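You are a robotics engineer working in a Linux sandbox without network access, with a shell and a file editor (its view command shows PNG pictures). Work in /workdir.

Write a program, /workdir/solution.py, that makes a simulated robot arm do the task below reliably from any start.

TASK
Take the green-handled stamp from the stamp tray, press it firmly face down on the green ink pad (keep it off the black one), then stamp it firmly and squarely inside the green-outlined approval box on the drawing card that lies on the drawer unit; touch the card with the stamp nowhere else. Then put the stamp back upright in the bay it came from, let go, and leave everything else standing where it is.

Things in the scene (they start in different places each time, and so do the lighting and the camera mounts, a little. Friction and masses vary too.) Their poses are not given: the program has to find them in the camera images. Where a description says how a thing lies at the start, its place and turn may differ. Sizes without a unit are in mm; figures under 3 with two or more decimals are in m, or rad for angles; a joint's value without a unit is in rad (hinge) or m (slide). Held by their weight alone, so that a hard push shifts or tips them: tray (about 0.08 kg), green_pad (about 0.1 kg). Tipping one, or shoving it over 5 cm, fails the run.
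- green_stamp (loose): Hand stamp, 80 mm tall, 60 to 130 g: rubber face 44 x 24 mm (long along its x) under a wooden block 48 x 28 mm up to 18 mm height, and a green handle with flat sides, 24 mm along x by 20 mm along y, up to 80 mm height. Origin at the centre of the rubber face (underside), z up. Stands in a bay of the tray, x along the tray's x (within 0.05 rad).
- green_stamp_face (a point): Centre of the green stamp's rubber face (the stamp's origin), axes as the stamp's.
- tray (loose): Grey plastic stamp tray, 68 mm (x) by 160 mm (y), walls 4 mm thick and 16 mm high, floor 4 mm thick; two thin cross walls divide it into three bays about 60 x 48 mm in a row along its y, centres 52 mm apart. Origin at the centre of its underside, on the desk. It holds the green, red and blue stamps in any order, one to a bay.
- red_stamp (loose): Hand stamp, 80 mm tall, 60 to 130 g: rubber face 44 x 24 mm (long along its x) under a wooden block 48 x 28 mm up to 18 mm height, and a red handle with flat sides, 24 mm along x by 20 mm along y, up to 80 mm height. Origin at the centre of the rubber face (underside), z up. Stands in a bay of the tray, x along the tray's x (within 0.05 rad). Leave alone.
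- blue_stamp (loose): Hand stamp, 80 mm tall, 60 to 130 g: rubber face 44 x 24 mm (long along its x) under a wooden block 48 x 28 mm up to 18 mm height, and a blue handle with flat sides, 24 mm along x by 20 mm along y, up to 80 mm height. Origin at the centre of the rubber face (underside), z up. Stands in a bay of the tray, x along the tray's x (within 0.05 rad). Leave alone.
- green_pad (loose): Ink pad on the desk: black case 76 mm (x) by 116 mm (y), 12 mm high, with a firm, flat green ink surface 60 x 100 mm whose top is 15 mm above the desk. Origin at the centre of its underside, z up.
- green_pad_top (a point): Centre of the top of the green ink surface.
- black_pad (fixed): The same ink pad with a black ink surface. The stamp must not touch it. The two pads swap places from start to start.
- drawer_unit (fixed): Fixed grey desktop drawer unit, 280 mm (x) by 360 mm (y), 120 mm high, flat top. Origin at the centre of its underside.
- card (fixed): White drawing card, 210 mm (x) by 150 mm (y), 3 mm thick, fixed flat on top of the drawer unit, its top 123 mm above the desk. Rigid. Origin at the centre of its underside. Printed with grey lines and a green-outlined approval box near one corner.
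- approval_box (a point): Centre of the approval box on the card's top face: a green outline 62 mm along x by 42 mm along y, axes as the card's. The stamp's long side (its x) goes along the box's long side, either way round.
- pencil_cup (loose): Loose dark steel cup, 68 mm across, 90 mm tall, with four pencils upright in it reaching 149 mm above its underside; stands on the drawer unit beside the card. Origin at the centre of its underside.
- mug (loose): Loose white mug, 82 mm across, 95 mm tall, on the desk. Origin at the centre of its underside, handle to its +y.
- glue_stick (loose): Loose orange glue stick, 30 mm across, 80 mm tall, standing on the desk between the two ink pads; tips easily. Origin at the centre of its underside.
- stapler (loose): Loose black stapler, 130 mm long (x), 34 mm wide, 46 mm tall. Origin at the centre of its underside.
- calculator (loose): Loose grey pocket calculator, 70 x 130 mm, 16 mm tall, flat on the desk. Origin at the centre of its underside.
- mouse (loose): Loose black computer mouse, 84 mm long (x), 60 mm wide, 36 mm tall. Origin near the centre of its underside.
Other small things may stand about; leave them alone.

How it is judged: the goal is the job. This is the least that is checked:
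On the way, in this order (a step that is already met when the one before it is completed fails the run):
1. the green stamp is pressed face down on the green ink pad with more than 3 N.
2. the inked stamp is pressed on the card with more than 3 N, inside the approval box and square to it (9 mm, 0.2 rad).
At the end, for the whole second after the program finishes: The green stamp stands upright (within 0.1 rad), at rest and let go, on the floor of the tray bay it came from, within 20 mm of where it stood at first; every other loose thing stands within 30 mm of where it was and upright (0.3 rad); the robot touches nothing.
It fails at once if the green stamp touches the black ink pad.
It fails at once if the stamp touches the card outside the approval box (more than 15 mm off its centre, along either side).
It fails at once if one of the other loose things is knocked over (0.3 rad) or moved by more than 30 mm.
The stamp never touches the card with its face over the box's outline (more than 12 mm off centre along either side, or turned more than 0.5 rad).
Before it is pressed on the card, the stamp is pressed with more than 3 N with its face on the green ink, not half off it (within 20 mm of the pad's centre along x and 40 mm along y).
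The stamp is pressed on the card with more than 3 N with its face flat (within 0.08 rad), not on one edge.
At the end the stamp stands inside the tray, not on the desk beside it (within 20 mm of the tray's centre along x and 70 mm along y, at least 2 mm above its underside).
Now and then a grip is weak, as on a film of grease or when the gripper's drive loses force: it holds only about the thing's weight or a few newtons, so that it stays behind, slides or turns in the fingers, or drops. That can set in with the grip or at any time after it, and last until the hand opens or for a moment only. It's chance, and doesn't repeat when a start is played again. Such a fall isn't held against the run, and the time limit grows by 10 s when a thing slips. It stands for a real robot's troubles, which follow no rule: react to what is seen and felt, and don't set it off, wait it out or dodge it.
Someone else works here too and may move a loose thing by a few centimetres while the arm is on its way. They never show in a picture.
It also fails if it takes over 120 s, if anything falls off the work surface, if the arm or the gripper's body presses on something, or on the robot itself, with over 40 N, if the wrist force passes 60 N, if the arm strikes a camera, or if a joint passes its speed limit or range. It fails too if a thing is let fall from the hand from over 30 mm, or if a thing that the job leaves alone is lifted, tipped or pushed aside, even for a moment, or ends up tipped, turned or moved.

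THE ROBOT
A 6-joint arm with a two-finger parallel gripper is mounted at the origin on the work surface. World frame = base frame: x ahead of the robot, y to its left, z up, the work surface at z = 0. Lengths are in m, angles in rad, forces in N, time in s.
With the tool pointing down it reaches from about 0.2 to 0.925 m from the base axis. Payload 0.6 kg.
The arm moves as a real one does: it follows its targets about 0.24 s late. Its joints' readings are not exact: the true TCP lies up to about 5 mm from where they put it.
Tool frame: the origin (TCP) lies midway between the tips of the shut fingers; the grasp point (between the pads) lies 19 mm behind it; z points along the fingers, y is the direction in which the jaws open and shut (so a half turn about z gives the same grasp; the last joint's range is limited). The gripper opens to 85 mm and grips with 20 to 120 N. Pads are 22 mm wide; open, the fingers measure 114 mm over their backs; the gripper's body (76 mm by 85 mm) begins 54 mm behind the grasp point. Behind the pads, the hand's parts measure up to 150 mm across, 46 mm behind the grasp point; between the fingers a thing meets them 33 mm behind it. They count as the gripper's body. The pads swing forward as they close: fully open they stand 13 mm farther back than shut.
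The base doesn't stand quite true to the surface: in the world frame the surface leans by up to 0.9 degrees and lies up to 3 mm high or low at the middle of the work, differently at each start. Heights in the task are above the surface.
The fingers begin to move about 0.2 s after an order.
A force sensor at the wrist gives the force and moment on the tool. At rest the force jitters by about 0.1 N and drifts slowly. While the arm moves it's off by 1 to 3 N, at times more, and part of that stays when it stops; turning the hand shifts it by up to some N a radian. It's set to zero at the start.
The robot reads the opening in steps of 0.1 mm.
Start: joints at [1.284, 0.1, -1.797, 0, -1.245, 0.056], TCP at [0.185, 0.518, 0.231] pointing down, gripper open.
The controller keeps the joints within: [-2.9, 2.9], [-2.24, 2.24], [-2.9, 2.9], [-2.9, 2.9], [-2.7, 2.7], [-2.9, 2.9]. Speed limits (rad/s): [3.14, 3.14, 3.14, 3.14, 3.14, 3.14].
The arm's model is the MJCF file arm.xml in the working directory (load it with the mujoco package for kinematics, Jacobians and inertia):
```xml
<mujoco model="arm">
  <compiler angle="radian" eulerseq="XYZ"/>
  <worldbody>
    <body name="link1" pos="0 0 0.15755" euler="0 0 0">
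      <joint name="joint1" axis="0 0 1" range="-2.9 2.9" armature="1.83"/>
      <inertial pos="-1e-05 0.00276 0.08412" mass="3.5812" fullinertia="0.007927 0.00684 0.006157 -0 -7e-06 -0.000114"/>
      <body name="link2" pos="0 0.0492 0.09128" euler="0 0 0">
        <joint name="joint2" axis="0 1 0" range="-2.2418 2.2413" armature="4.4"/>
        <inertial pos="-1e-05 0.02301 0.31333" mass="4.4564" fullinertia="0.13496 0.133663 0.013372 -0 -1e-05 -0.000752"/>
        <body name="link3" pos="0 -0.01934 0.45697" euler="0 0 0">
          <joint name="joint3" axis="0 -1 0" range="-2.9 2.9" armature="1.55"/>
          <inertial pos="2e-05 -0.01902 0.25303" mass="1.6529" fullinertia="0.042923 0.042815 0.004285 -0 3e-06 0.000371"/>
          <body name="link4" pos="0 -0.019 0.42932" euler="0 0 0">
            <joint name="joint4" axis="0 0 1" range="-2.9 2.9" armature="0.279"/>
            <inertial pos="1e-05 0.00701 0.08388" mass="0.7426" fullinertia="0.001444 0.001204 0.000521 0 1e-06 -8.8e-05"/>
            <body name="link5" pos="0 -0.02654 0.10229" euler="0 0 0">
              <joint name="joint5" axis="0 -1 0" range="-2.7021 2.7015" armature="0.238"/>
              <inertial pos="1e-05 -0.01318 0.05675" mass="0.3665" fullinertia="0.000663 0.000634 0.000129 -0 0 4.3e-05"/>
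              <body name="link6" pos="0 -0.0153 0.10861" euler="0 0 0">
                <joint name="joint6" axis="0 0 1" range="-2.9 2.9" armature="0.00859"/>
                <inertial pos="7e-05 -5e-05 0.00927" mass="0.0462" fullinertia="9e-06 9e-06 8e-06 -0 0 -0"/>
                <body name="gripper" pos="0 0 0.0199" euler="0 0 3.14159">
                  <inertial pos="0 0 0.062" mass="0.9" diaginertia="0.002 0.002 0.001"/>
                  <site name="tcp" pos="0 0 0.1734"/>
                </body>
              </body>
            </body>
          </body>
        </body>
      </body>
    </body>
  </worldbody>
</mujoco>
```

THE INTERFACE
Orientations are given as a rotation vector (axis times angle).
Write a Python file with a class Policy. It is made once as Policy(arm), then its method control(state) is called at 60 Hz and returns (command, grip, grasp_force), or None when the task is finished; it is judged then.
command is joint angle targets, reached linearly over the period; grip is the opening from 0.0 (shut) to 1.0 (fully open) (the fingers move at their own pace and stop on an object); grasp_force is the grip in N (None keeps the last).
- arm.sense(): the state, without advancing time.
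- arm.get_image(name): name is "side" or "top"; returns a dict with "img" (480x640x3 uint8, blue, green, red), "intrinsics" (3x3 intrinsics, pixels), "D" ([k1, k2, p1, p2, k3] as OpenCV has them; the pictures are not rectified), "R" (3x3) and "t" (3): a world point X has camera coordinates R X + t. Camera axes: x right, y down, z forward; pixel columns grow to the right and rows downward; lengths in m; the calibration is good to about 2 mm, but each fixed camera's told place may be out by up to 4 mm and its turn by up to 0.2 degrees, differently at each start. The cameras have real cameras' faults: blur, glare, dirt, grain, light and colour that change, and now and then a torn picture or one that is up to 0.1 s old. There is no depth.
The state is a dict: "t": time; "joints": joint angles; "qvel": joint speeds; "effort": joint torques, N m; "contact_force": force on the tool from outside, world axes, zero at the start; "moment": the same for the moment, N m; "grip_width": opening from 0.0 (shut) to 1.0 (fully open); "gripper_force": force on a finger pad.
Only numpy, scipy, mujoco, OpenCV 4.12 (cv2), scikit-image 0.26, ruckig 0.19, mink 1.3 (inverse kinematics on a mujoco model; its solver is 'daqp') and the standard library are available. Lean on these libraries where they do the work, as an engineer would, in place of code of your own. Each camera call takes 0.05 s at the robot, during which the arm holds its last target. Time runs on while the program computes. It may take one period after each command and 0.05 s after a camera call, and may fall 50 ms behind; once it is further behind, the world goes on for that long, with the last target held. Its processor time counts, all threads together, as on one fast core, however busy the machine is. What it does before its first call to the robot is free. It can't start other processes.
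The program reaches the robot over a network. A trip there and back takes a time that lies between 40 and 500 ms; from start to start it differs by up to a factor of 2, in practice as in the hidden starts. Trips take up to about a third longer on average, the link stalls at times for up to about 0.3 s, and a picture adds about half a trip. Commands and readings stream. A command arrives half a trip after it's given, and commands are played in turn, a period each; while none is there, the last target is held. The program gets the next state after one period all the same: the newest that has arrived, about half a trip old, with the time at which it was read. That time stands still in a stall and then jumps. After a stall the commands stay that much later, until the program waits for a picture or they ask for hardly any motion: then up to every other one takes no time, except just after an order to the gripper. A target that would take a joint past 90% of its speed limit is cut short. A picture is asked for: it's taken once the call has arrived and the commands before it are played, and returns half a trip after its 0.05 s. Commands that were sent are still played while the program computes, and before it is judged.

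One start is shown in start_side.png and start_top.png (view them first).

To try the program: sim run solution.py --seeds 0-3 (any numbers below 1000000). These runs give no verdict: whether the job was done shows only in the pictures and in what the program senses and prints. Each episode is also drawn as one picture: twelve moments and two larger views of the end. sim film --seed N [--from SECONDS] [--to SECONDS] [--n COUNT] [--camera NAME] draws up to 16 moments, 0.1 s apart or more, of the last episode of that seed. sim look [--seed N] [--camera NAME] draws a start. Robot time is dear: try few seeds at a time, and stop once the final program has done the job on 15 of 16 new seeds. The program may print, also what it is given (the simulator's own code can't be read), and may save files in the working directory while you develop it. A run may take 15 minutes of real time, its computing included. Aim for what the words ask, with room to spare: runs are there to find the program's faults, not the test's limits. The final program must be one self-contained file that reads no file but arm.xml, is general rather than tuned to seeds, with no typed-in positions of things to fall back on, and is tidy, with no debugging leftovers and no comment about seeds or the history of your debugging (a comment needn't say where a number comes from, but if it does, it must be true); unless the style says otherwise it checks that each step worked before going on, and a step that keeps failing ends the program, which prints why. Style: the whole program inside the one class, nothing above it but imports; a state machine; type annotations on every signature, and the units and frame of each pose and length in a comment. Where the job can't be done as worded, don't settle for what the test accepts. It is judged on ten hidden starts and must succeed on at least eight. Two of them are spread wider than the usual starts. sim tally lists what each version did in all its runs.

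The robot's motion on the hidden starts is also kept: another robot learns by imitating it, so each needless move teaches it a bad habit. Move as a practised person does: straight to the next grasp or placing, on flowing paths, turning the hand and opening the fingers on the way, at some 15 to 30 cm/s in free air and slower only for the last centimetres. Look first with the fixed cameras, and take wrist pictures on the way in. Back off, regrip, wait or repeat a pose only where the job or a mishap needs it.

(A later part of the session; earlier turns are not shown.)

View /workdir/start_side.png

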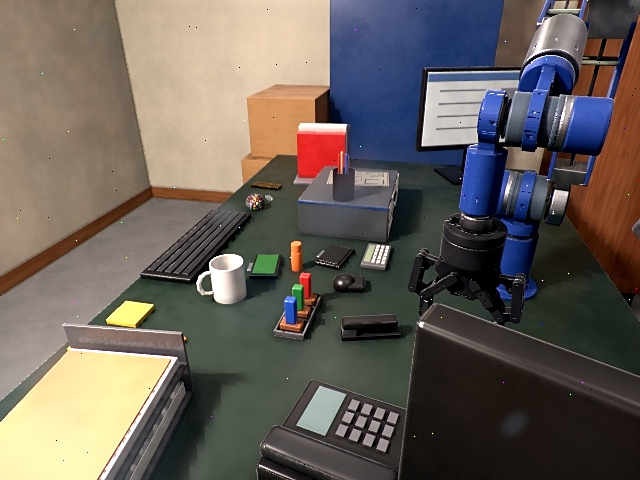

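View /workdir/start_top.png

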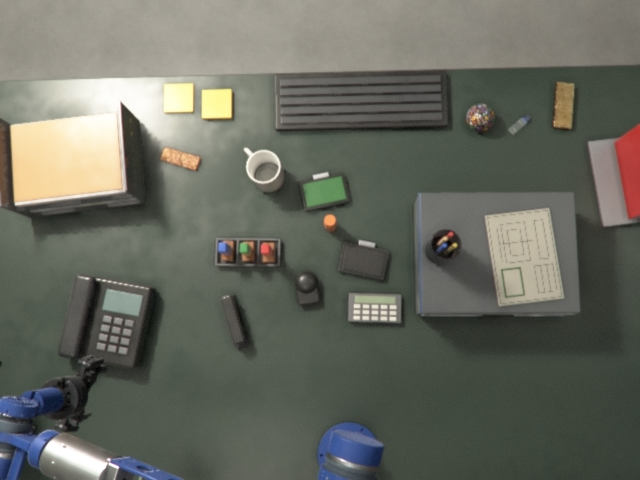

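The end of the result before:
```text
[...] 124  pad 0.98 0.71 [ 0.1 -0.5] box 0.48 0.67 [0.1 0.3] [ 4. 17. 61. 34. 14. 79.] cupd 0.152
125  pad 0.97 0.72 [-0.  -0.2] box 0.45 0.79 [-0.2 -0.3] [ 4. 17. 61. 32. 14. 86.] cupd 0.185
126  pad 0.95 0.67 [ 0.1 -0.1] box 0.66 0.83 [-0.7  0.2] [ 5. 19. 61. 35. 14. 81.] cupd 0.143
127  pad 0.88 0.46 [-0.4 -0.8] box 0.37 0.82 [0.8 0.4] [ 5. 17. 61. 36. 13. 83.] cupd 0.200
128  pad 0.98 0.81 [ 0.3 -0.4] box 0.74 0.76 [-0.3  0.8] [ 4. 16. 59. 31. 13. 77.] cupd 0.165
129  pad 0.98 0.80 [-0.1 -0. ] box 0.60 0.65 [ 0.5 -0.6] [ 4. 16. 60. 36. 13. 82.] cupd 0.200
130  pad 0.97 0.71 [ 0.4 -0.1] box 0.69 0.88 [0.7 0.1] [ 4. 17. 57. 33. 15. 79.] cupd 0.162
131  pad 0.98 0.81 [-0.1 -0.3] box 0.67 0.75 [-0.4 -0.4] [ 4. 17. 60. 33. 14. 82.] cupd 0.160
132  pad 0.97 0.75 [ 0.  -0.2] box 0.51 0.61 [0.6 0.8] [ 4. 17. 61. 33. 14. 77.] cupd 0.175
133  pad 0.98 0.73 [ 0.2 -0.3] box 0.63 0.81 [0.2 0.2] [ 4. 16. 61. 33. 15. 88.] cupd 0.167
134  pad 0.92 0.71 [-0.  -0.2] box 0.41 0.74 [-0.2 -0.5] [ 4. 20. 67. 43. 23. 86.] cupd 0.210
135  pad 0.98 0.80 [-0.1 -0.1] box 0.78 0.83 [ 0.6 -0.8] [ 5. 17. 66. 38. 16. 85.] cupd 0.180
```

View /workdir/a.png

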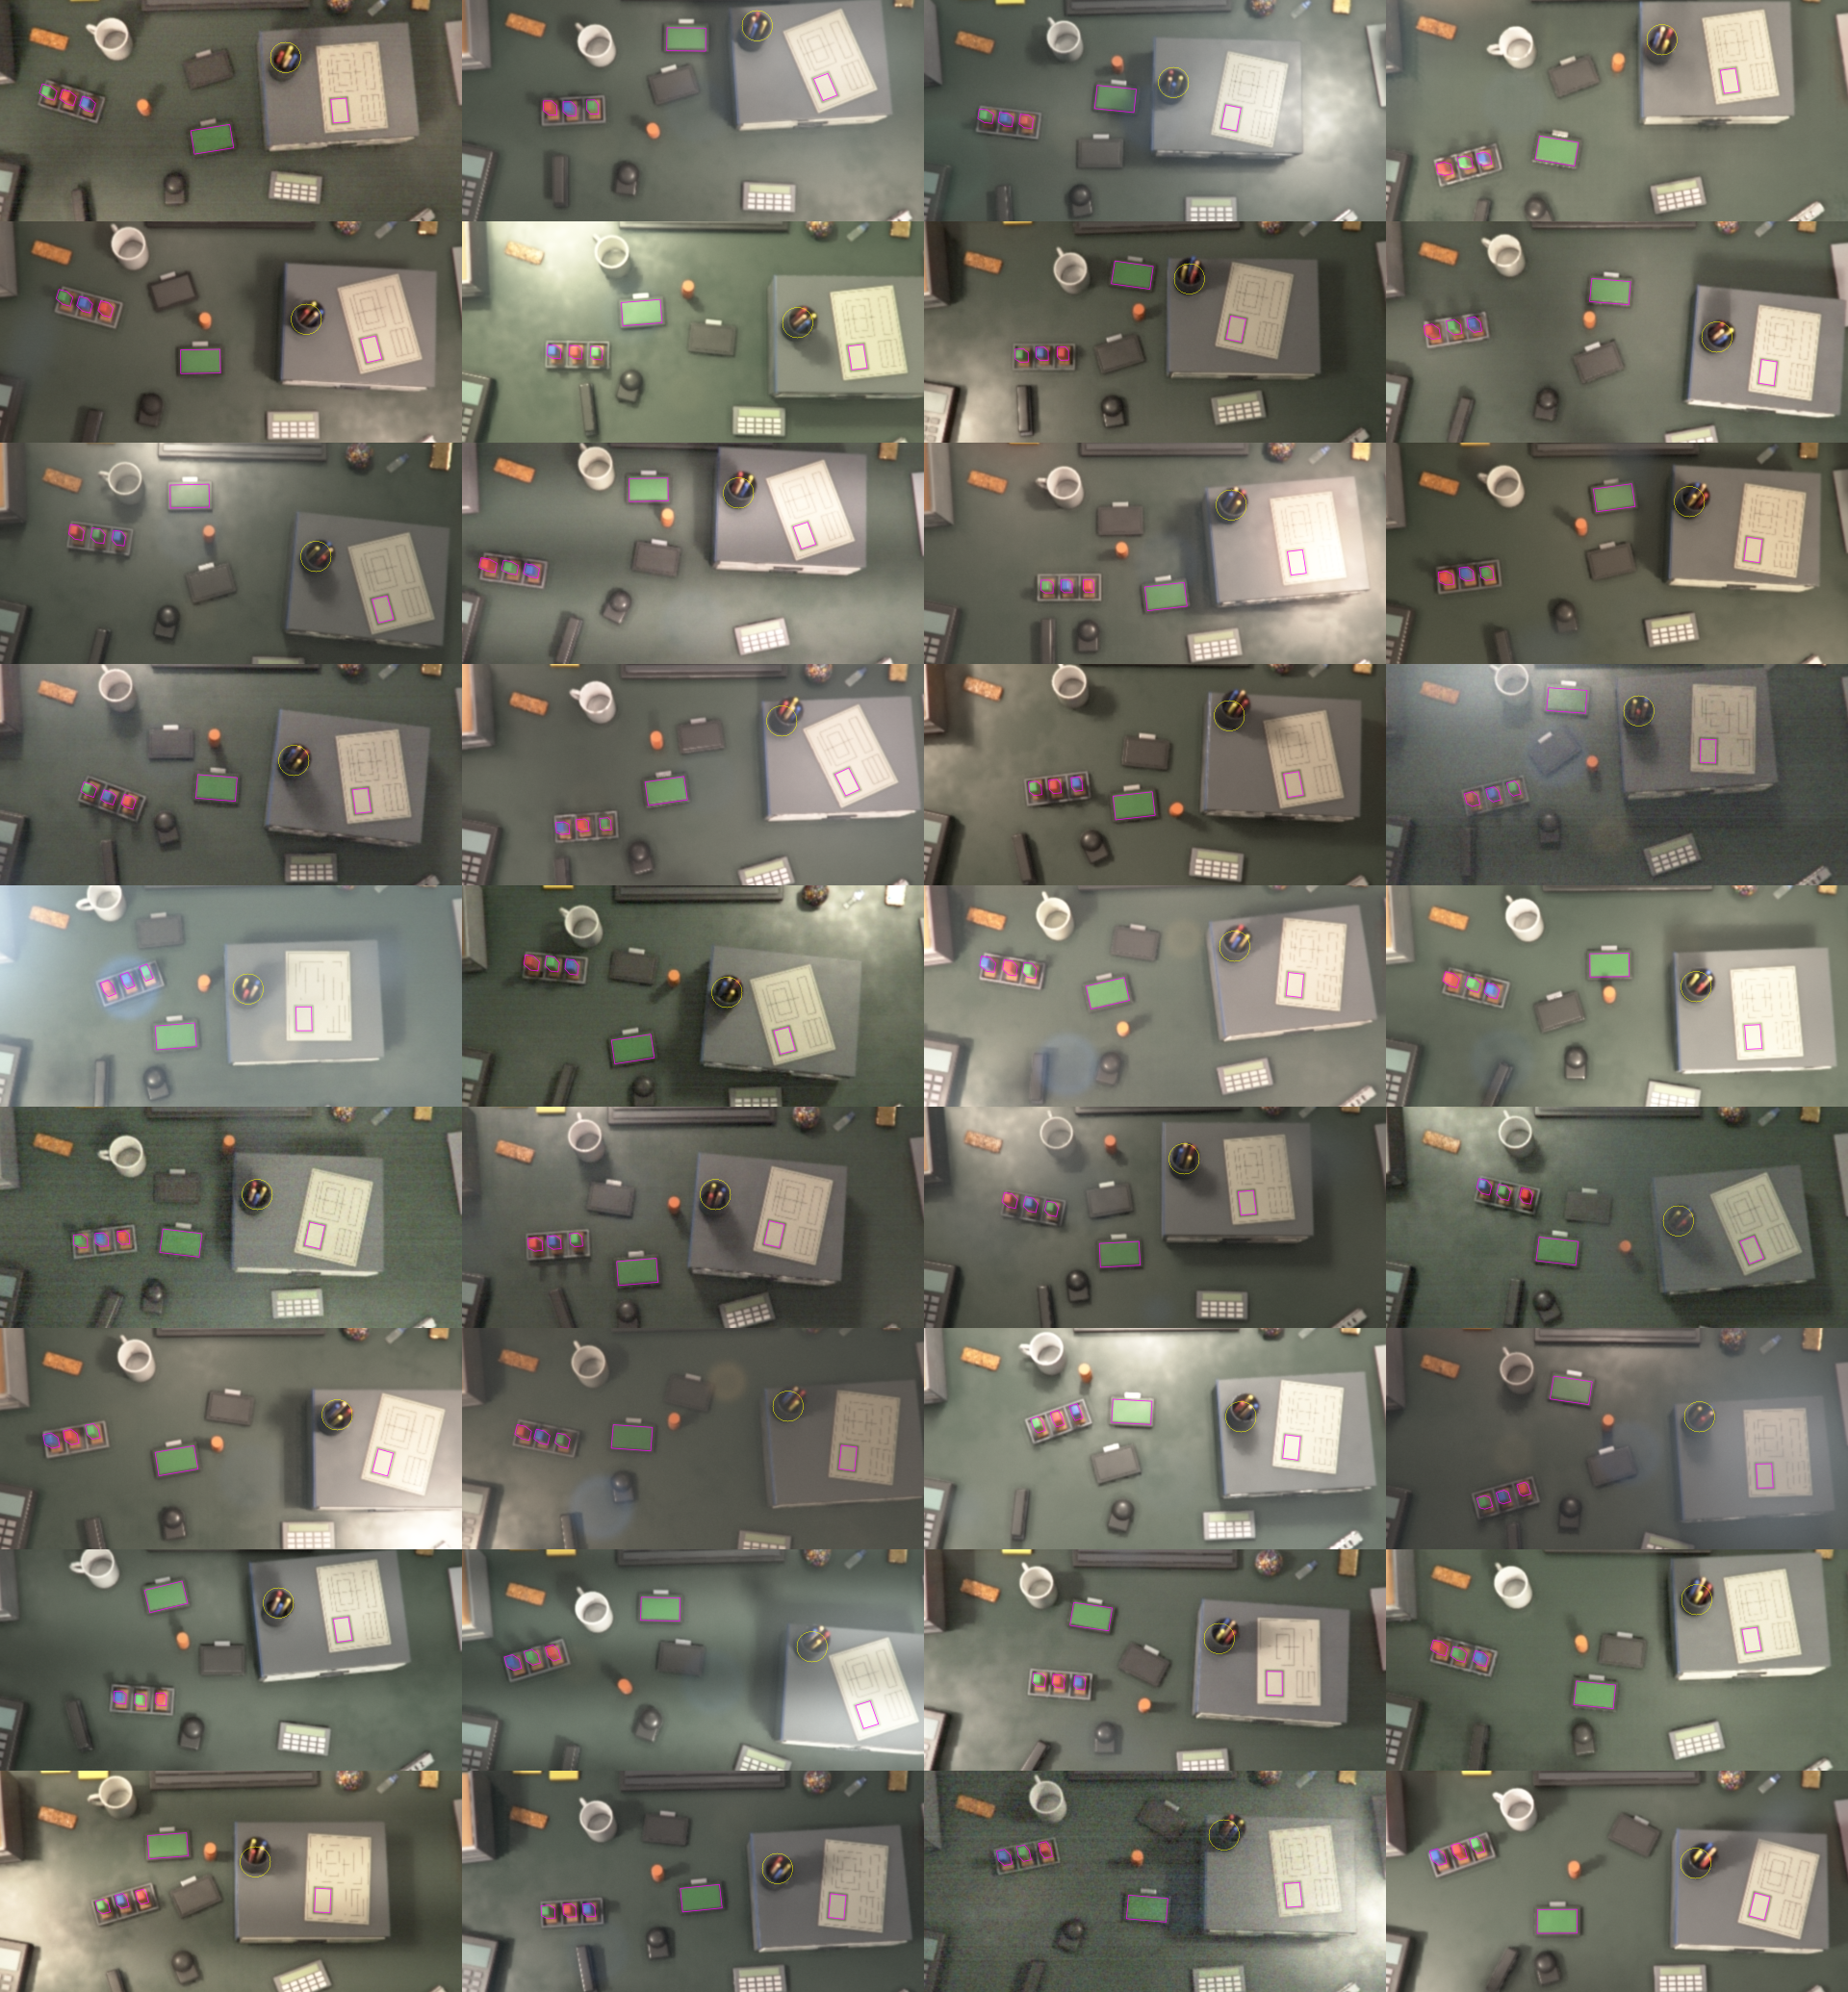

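```bash
cd /workdir; cat >> p_head.py <<'E'
    SEARCH_SPAN = 1.3       # m, side of the square that is searched
    SEARCH_MIDDLE = 0.5     # m, its middle's distance ahead of the base
    CUP_RIM = 0.21          # m, height of the pencil cup's rim
    CUP_RANGE = 0.28        # m, farthest that the cup can stand from the box
    CUP_BERTH = 0.14        # m, from the cup's axis to the passing hand's

    PERIOD = 1 / 60         # s
    SPEED = 0.28            # m/s in free air
    CREEP = 0.006           # m/s when feeling for a surface
    TRAVEL = 0.115          # m, height that clears the things on the desk
    HIGH_TRAVEL = 0.168     # m, height that clears the drawer unit
    HANG = 0.042            # m, from the TCP down to the held stamp's face
    OPEN = 0.054 / 0.085    # share of the full opening
    GRIP = 50.0             # N
    STAMPS = ("green", "red", "blue")
    TOOL = np.array([[0.0, 1, 0], [1, 0, 0], [0, 0, -1]])   # tool axes in the held stamp's axes
    # The fingers either side of the held stamp's handle, in the stamp's frame.
    FINGERS = tuple(((side * 0.020, 0, 0.072), (0.016, 0.022, 0.058), (20, 20, 20)) for side in (-1, 1))

    # What the Kalman filter estimates, with each entry's standard deviation at first.
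    UNKNOWNS = {
        "top": [0.0017] * 3 + [0.002] * 3,      # camera's turn (rad) and shift (m), camera frame
        "side": [0.0017] * 3 + [0.002] * 3,
        "joints": [0.002] * 6,                  # true less read angles, rad
        "desk": [0.002, 0.008, 0.008],          # height at the work's middle (m), slopes along x, y
        "held": [0.0] * 3,                      # held stamp's face from the TCP, m, hand's axes
        **{name: [0.0] * 2 for name in ("green", "red", "blue", "pad", "box")},     # x, y, m
    }

    Steps = Generator[None, None, Any]      # yields once per control period

    def __init__(self, arm: Any) -> None:
        cv2.setNumThreads(1)
        self.arm = arm
        self.model = mujoco.MjModel.from_xml_path("arm.xml")
        self.data = mujoco.MjData(self.model)
        self.posture = mink.Configuration(self.model)
        self.task = mink.FrameTask("tcp", "site", position_cost=1.0, orientation_cost=0.3)
        self.limits = [mink.ConfigurationLimit(self.model)]

        ends = np.cumsum([len(sigmas) for sigmas in self.UNKNOWNS.values()])
        self.at = {name: slice(end - len(sigmas), end)
                   for (name, sigmas), end in zip(self.UNKNOWNS.items(), ends)}
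        self.mean = np.zeros(ends[-1])
        self.cov = np.diag(np.concatenate(list(self.UNKNOWNS.values())) ** 2)
        self.yaws: dict[str, float] = {}    # rad, of each thing's x axis
        self.middle = np.zeros(2)           # m, x and y of the middle of the work
        self.cup = np.zeros(2)              # m, x and y

        self.state: dict[str, Any] = {}
        self.pose = np.zeros(5)             # the commanded hand pose
        self.opening = 1.0
        self.machine = self._run()

    def control(self, state: dict[str, Any]) -> tuple[np.ndarray, float, float] | None:
        self.state = state
        try:
            next(self.machine)
        except StopIteration:
            return None
        return self.posture.q.copy(), self.opening, self.GRIP
E
cat > p_est.py <<'E'

    # ---------------------------------------------------------------- estimation

    def _hand(self, joints: np.ndarray) -> tuple[np.ndarray, np.ndarray]:
        """The TCP (m) and the hand's axes (x along the jaws, z up when pointing down)."""
        self.data.qpos[:] = joints
        mujoco.mj_kinematics(self.model, self.data)
        return self.data.site_xpos[0].copy(), self.data.site_xmat[0].reshape(3, 3) @ self.TOOL

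    def _held(self, x: np.ndarray, joints: np.ndarray, up: float = 0.0) -> np.ndarray:
        """World point (m) that lies up (m) above the held stamp's face, by estimate x."""
        tcp, axes = self._hand(joints + x[self.at["joints"]])
        return tcp + axes @ (x[self.at["held"]] + [0, 0, up])

    def _desk(self, x: np.ndarray, xy: np.ndarray) -> float:
        """World height (m) of the desk at xy (m), by estimate x."""
        return float(x[self.at["desk"]] @ [1, *(xy - self.middle)])

    def _place(self, x: np.ndarray, name: str, up: float = 0.0) -> np.ndarray:
        """World point (m) that lies up (m) above a thing's origin, by estimate x."""
        xy = x[self.at[name]]
        return np.array([*xy, self._desk(x, xy) + self.LEVELS[name] + up])

    def _pixel(self, x: np.ndarray, view: View, point: np.ndarray) -> np.ndarray:
        """Pixel of a world point (m), with the camera's error as in estimate x."""
        a, b, c, *shift = x[self.at[view.name]]
        ray = view.K @ (np.array([[1, -c, b], [c, 1, -a], [-b, a, 1]]) @ (view.R @ point + view.t) + shift)
        return ray[:2] / ray[2]

    def _reset(self, name: str, value: Sequence[float], sigma: float | Sequence[float]) -> None:
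        """Starts the estimate of one unknown afresh."""
        at = self.at[name]
        self.mean[at] = value
        self.cov[at, :] = self.cov[:, at] = 0
        self.cov[at, at] = np.diag(np.ones(len(value)) * np.square(sigma))

    def _linearise(self, function: Callable[[np.ndarray], Any]) -> tuple[np.ndarray, np.ndarray]:
        """A function's value and Jacobian at the present estimate."""
        value = np.atleast_1d(function(self.mean))
        steps = self.mean + 1e-6 * np.eye(len(self.mean))
        return value, np.column_stack([(function(x) - value) / 1e-6 for x in steps])

    def _update(self, residual: Callable[[np.ndarray], Any], sigma: Sequence[float]) -> bool:
        """Takes in a measurement whose residual should be zero, unless it is implausible."""
        value, H = self._linearise(residual)
        inverse = np.linalg.inv(H @ self.cov @ H.T + np.diag(np.square(sigma)))
        if value @ inverse @ value > 16:
            return False
        gain = self.cov @ H.T @ inverse
        self.mean = self.mean - gain @ value
        self.cov = self.cov - gain @ H @ self.cov
        self.cov = (self.cov + self.cov.T) / 2
        return True

    def _thing(self, name: str) -> list[Block]:
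        """A thing's cuboids where it is believed to stand."""
        return self._blocks(self.MODELS[name], self._place(self.mean, name), self._turn(self.yaws[name]))

    def _bias(self, view: View, point: np.ndarray) -> np.ndarray:
        """How far (px) a world point (m) is expected from where the told calibration draws it."""
        return self._pixel(self.mean, view, point) - self._project(view, point)

    def _measure(self, view: View, name: str, reach: int) -> bool:
        """Refines the estimate from where a thing shows, within reach (px) of where it is expected."""
        up = 0.06 if name in self.STAMPS else 0.0
        point = self._place(self.mean, name, up)
        guess = self._bias(view, point)
        others = [b for other in self.STAMPS if other != name for b in self._thing(other)]
        if view.name == "top" and name not in self.STAMPS:
            origin = self._place(self.mean, name)
            match, self.yaws[name] = self._match_turned(
                view, lambda yaw: self._blocks(self.MODELS[name], origin, self._turn(yaw)),
                others, guess, reach, self.yaws[name] + 0.1 * np.arange(-2, 3))
        else:
            match = self._match(view, self._thing(name), others, guess, reach)
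            match = self._match(view, self._thing(name), others, match.shift, 0)
        if match.fit < 0.45 if name == "box" else match.score < 0.6:
            return False
        pixel = self._project(view, point) + match.shift
        return self._update(lambda x: self._pixel(x, view, self._place(x, name, up)) - pixel,
                            (0.4, 0.4 if view.name == "top" else 0.8))

    def _measure_held(self, view: View) -> bool:
        """Refines the estimate from where the held stamp shows."""
        joints = np.asarray(self.state["joints"])
        face, axes = self._held(self.mean, joints), self._hand(joints)[1]
        point = self._held(self.mean, joints, 0.03)
        stamp, fingers = (self._blocks(m, face, axes) for m in (self.MODELS["green"], self.FINGERS))
        match = self._match(view, stamp, fingers, self._bias(view, point), 10)
        match = self._match(view, stamp, fingers, match.shift, 0)
        if match.score < 0.5:
            return False
        pixel = self._project(view, point) + match.shift
        return self._update(lambda x: self._pixel(x, view, self._held(x, joints, 0.03)) - pixel, (0.4, 0.8))
E
cat > p_mot.py <<'E'

    # -------------------------------------------------------------------- motion

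    def _command(self, pose: np.ndarray) -> None:
        """Sets the joint targets for a hand pose."""
        self.pose = pose
        rotation = mink.SO3.from_matrix(self._turn(*pose[3:]) @ self.TOOL)
        self.task.set_target(mink.SE3.from_rotation_and_translation(rotation, pose[:3]))
        for _ in range(2):
            step = mink.solve_ik(self.posture, [self.task], 1.0, "daqp", 1e-8, limits=self.limits)
            self.posture.integrate_inplace(step, 1.0)

    def _heading(self, xy: np.ndarray, yaw: float) -> float:
        """The nearest heading (rad) along a yaw (rad) that the last joint can reach over xy (m)."""
        headings = yaw + np.pi * np.arange(-2, 3)
        swing = np.arctan2(xy[1], xy[0]) - np.arctan2(self.pose[1], self.pose[0])
        last = self.posture.q[5] + swing - (headings - self.pose[3])
        return float(headings[np.argmin(np.abs(headings - self.pose[3]) + 100 * (np.abs(last) > 2.85))])

    def _over(self, name: str, up: float = 0.0) -> np.ndarray:
        """The hand pose that puts the held stamp's face up (m) above a thing's origin."""
        goal, joints, held = self._place(self.mean, name, up), self.posture.q, self.mean[self.at["held"]]
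        heading = self._heading(goal, self.yaws[name])
        tcp, axes = self._hand(joints)
        error = self._held(self.mean, joints) - tcp - axes @ held
        return np.array([*(goal - error - self._turn(heading) @ held), heading, 0.0])

    def _leg(self, change: np.ndarray, speed: float = SPEED, bow: np.ndarray | None = None) -> np.ndarray:
        """Pose steps, one a period, of a smooth move; its middle lies bow (x, y in m) off the straight."""
        length = max(np.linalg.norm(change[:3]), 0.2 * np.abs(change[3:]).max(), 1e-5)
        bulge = np.zeros(5) if bow is None else np.array([*bow, 0, 0, 0])
        length = np.hypot(length, 2.3 * np.linalg.norm(bulge))
        wish, profile = ruckig.InputParameter(1), ruckig.Trajectory(1)
        wish.current_position, wish.target_position = [0.0], [length]
        wish.max_velocity, wish.max_acceleration, wish.max_jerk = [speed], [0.9], [7.0]
        ruckig.Ruckig(1).calculate(wish, profile)
        times = np.linspace(0, profile.duration, int(profile.duration / self.PERIOD) + 2)
        share = np.array([profile.at_time(t)[0] for t in times]) / length
        return np.diff(share * change + 4 * share * (1 - share) * bulge, axis=0)

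    @staticmethod
    def _join(first: np.ndarray, second: np.ndarray, radius: float) -> np.ndarray:
        """Runs two moves together, rounding the corner between them over radius (m)."""
        overlap = min(np.searchsorted(np.cumsum(np.linalg.norm(steps[:, :3], axis=1)), radius)
                      for steps in (first[::-1], second))
        joined = np.vstack([first, np.zeros((len(second) - overlap, 5))])
        joined[len(first) - overlap:] += second
        return joined

    def _rise(self, height: float, speed: float = SPEED) -> np.ndarray:
        """Pose steps straight up by height (m)."""
        return self._leg(np.array([0, 0, height, 0, 0.0]), speed)

    def _bow(self, start: np.ndarray, goal: np.ndarray) -> np.ndarray:
        """The least sideways bulge (x, y in m) that takes a path between two points (m) round the cup."""
        line = goal - start
        across = np.array([-line[1], line[0]]) / (np.hypot(*line) + 1e-9)
        berth = min(self.CUP_BERTH, *(np.hypot(*(end - self.cup)) - 0.005 for end in (start, goal)))
        share = np.linspace(0, 1, 40)[:, None]
        for bulge in sorted(np.arange(-0.25, 0.25, 0.005), key=abs):
            path = start + share * line + 4 * share * (1 - share) * bulge * across
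            if np.linalg.norm(path - self.cup, axis=1).min() >= berth:
                return bulge * across
        raise self.Failure("there is no way round the pencil cup")

    def _route(self, goal: np.ndarray, level: float) -> np.ndarray:
        """Pose steps up to a TCP height (m), across, round the cup, and down to a hand pose."""
        level = max(level, goal[2])
        across = (goal - self.pose) * [1, 1, 0, 1, 1]
        steps = self._join(self._rise(level - self.pose[2]),
                           self._leg(across, bow=self._bow(self.pose[:2], goal[:2])), 0.025)
        return self._join(steps, self._rise(goal[2] - level), 0.025)

    def _follow(self, steps: np.ndarray) -> Steps:
        for step in steps:
            self._command(self.pose + step)
            yield

    def _wait(self, seconds: float) -> Steps:
        for _ in range(round(seconds / self.PERIOD)):
            yield

    def _look(self, name: str) -> View:
        """Takes a picture and reads the robot's state anew."""
        shot = self.arm.get_image(name)
        self.state = self.arm.sense()
        return self._view(name, shot)

    def _descent(self, goal: np.ndarray) -> np.ndarray:
        change = goal - self.pose
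        return self._join(self._leg(change * [1, 1, 0, 1, 1]), self._rise(change[2], 0.2), 0.01)

    def _press(self, name: str, margin: float) -> Steps:
        yield from self._follow(self._descent(self._over(name, margin)))
        base = None
        for i, step in enumerate(self._rise(-margin - 0.012, self.CREEP)):
            self._command(self.pose + step)
            yield
            if i == 35:
                base = self.state["contact_force"][2]
            if base is not None and self.state["contact_force"][2] - base > 3:
                break
        joints = self.state["joints"]
        print(name, "touch", self._held(self.mean, joints) - self._place(self.mean, name))
        self._update(lambda x: (self._held(x, joints) - self._place(x, name))[2], [0.0007])
        yield from self._wait(1.0)

    def _run(self) -> Steps:
        self.posture.update(np.asarray(self.state["joints"]))
        tcp, axes = self._hand(self.posture.q)
        self.pose = np.array([*tcp, np.arctan2(axes[1, 0], axes[0, 0]), 0])
        top, side = self._look("top"), self._look("side")
        found = self._search_stamps(top) | self._search_pad(top) | self._search_box(top)
        self.middle = np.mean([found[n][:2] for n in ("green", "pad", "box")], 0)
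        for n, p in found.items():
            self._reset(n, p[:2], 0.02)
            self.yaws[n] = p[2]
        self.cup = self._search_cup(top, found["box"][:2])
        for n in found:
            print(n, self._measure(top, n, 0 if n == "box" else 3))
        for n in found:
            print(n, self._measure(side, n, 0 if n == "box" else 6))
        self._reset("held", [0, 0, -self.HANG], 0.0)
        self.opening = self.OPEN
        yield from self._follow(self._leg(self._over("green", 0.07) - self.pose))
        self._look("side"); self._look("top")
        yield from self._follow(self._descent(self._over("green")))
        self.opening = 0.0
        yield from self._wait(1.2)
        joints = self.state["joints"]
        self._reset("held", [0, 0, -self.HANG], [0.0004, 0.02, 0.02])
        self._update(lambda x: (self._hand(joints)[1].T @ (self._held(x, joints) - self._place(x, "green")))[1:], [0.0007, 0.0005])
        for name, up, level in (("pad", 0.1, self.TRAVEL), ("box", 0.045, self.HIGH_TRAVEL), ("green", 0.11, self.HIGH_TRAVEL)):
            yield from self._follow(self._route(self._over(name, up), level + self.HANG))
            yield from self._wait(0.25)
            print(name, "held", self._measure_held(self._look("side")))
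            self._look("top")
            yield from self._press(name, 0.011 if name != "green" else 0.006)
        self.opening = self.OPEN
        yield from self._wait(0.8)
        yield from self._follow(self._rise(0.08))
        self._look("side")
E
cat > wrap.py <<'E'

import pickle, time, os
_Base = Policy
class Policy(_Base):
    def __init__(s, arm):
        s.log=[]; s.shots=[]; s.tag='data/run_%d.pkl'%time.time_ns()
        class A:
            def sense(_): return arm.sense()
            def get_image(_, n):
                r=arm.get_image(n); s.shots.append((n,r,arm.sense(),s.mean.copy(),dict(s.yaws),s.middle.copy(),s.pose.copy())); return r
        super().__init__(A())
    def control(s, st):
        try: r=super().control(st)
        except Exception:
            import traceback; print(traceback.format_exc()); r=None
        if r is None:
            pickle.dump((s.log,s.shots),open(s.tag,'wb')); print(s.tag)
        else: s.log.append((st,r,s.pose.copy()))
        return r
    def _update(s, f, sig):
        v=np.atleast_1d(f(s.mean)); ok=super()._update(f,sig)
        import sys
        fr=sys._getframe(1); print('  t%.1f upd'%s.state['t'],fr.f_code.co_name,fr.f_locals.get('name',''),getattr(fr.f_locals.get('view'),'name',''),np.round(v*(1000 if sig[0]<.1 else 1),2),ok,np.round(fr.f_locals['match'][1:],2) if 'match' in fr.f_locals else '')
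        return ok
E
cat p_head.py p_vis.py p_est.py p_mot.py > solution.py; cat solution.py wrap.py > dev.py; sim run dev.py --seeds 0-1
```

```text
seed 0: ran (33.79 s, 0.28 s of it while the program computed)
  peaks (forces smoothed over 0.04 s; joint_speed as a share of its limit): {'wrist_N': 18.38, 'joint_speed': 0.27}
  printed:
      t0.8 upd _measure blue top [-0.36 -0.86] True [0.86 0.86]
    blue True
      t0.8 upd _measure green top [-1.24 -0.22] True [0.82 0.78]
    green True
      t0.8 upd _measure red top [-0.01 -0.44] True [0.87 0.84]
    red True
      t0.8 upd _measure pad top [-0.4   0.49] True [0.96 0.84]
    pad True
      t0.8 upd _measure box top [-0.09  0.73] True [0.73 0.73]
    box True
      t0.8 upd _measure blue side [-2.75  2.23] True [0.95 0.87]
    blue True
      t0.8 upd _measure green side [-0.76 -0.19] True [0.92 0.75]
    green True
      t0.8 upd _measure red side [-0.36 -1.08] True [0.93 0.82]
    red True
      t0.8 upd _measure pad side [ 0.35 -0.82] True [0.97 0.93]
    pad True
    box False
      t5.8 upd _run   [0.58 1.37] True 
      t8.6 upd _measure_held  side [-0.17 -0.31] True [0.95 0.86]
    pad held True
    pad touch [ 5.74386942e-05 -3.31218573e-05 -5.80803090e-04]
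      t12.3 upd _press pad  [-0.58] True 
      t16.8 upd _measure_held  side [1.59 0.81] True [0.64 0.7 ]
    box held True
    box touch [ 2.25759458e-05 -7.04978673e-05 -7.49013347e-04]
      t20.4 upd _press box  [-0.75] True 
      t26.1 upd _measure_held  side [-0.99  2.57] True [0.83 0.74]
    green held True
    green touch [0.00022839 0.00013187 0.00021087]
      t29.2 upd _press green  [0.21] True 
    data/run_1799214182134326845.pkl
seed 1: ran (31.56 s, 0.28 s of it while the program computed)
  peaks (forces smoothed over 0.04 s; joint_speed as a share of its limit): {'wrist_N': 19.99, 'joint_speed': 0.28}
  printed:
      t0.5 upd _measure blue top [-0.69 -0.23] True [0.86 0.86]
    blue True
      t0.5 upd _measure green top [-0.74  0.14] True [0.82 0.82]
    green True
      t0.5 upd _measure red top [-1.02  0.01] True [0.89 0.92]
    red True
      t0.5 upd _measure pad top [0.07 0.26] True [0.99 0.78]
    pad True
      t0.5 upd _measure box top [0.2  0.03] True [0.73 0.76]
    box True
      t0.5 upd _measure blue side [-0.11  2.02] True [0.89 0.81]
    blue True
      t0.5 upd _measure green side [ 0.25 -0.82] True [0.91 0.87]
    green True
      t0.5 upd _measure red side [ 0.29 -0.72] True [0.89 0.9 ]
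    red True
      t0.5 upd _measure pad side [0.92 1.04] True [0.96 0.87]
    pad True
    box False
      t5.1 upd _run   [0.22 1.2 ] True 
      t8.4 upd _measure_held  side [-1.37 -0.77] True [0.78 0.69]
    pad held True
    pad touch [-6.09913702e-05 -5.59451670e-05  1.59429017e-03]
      t11.6 upd _press pad  [1.59] True 
      t15.3 upd _measure_held  side [-0.33 -0.36] True [0.62 0.41]
    box held True
    box touch [-7.63541461e-06 -5.16852081e-05 -1.19495851e-03]
      t18.8 upd _press box  [-1.19] True 
      t24.5 upd _measure_held  side [-0.95  2.91] True [0.77 0.66]
    green held True
    green touch [3.12860591e-05 3.60765731e-05 3.24882792e-05]
      t27.3 upd _press green  [0.03] True 
    data/run_1799214182134326705.pkl
seed 0 drawn, picture: /workdir/pics/film_4_0.png
seed 1 drawn, picture: /workdir/pics/film_4_1.png
2 run
```

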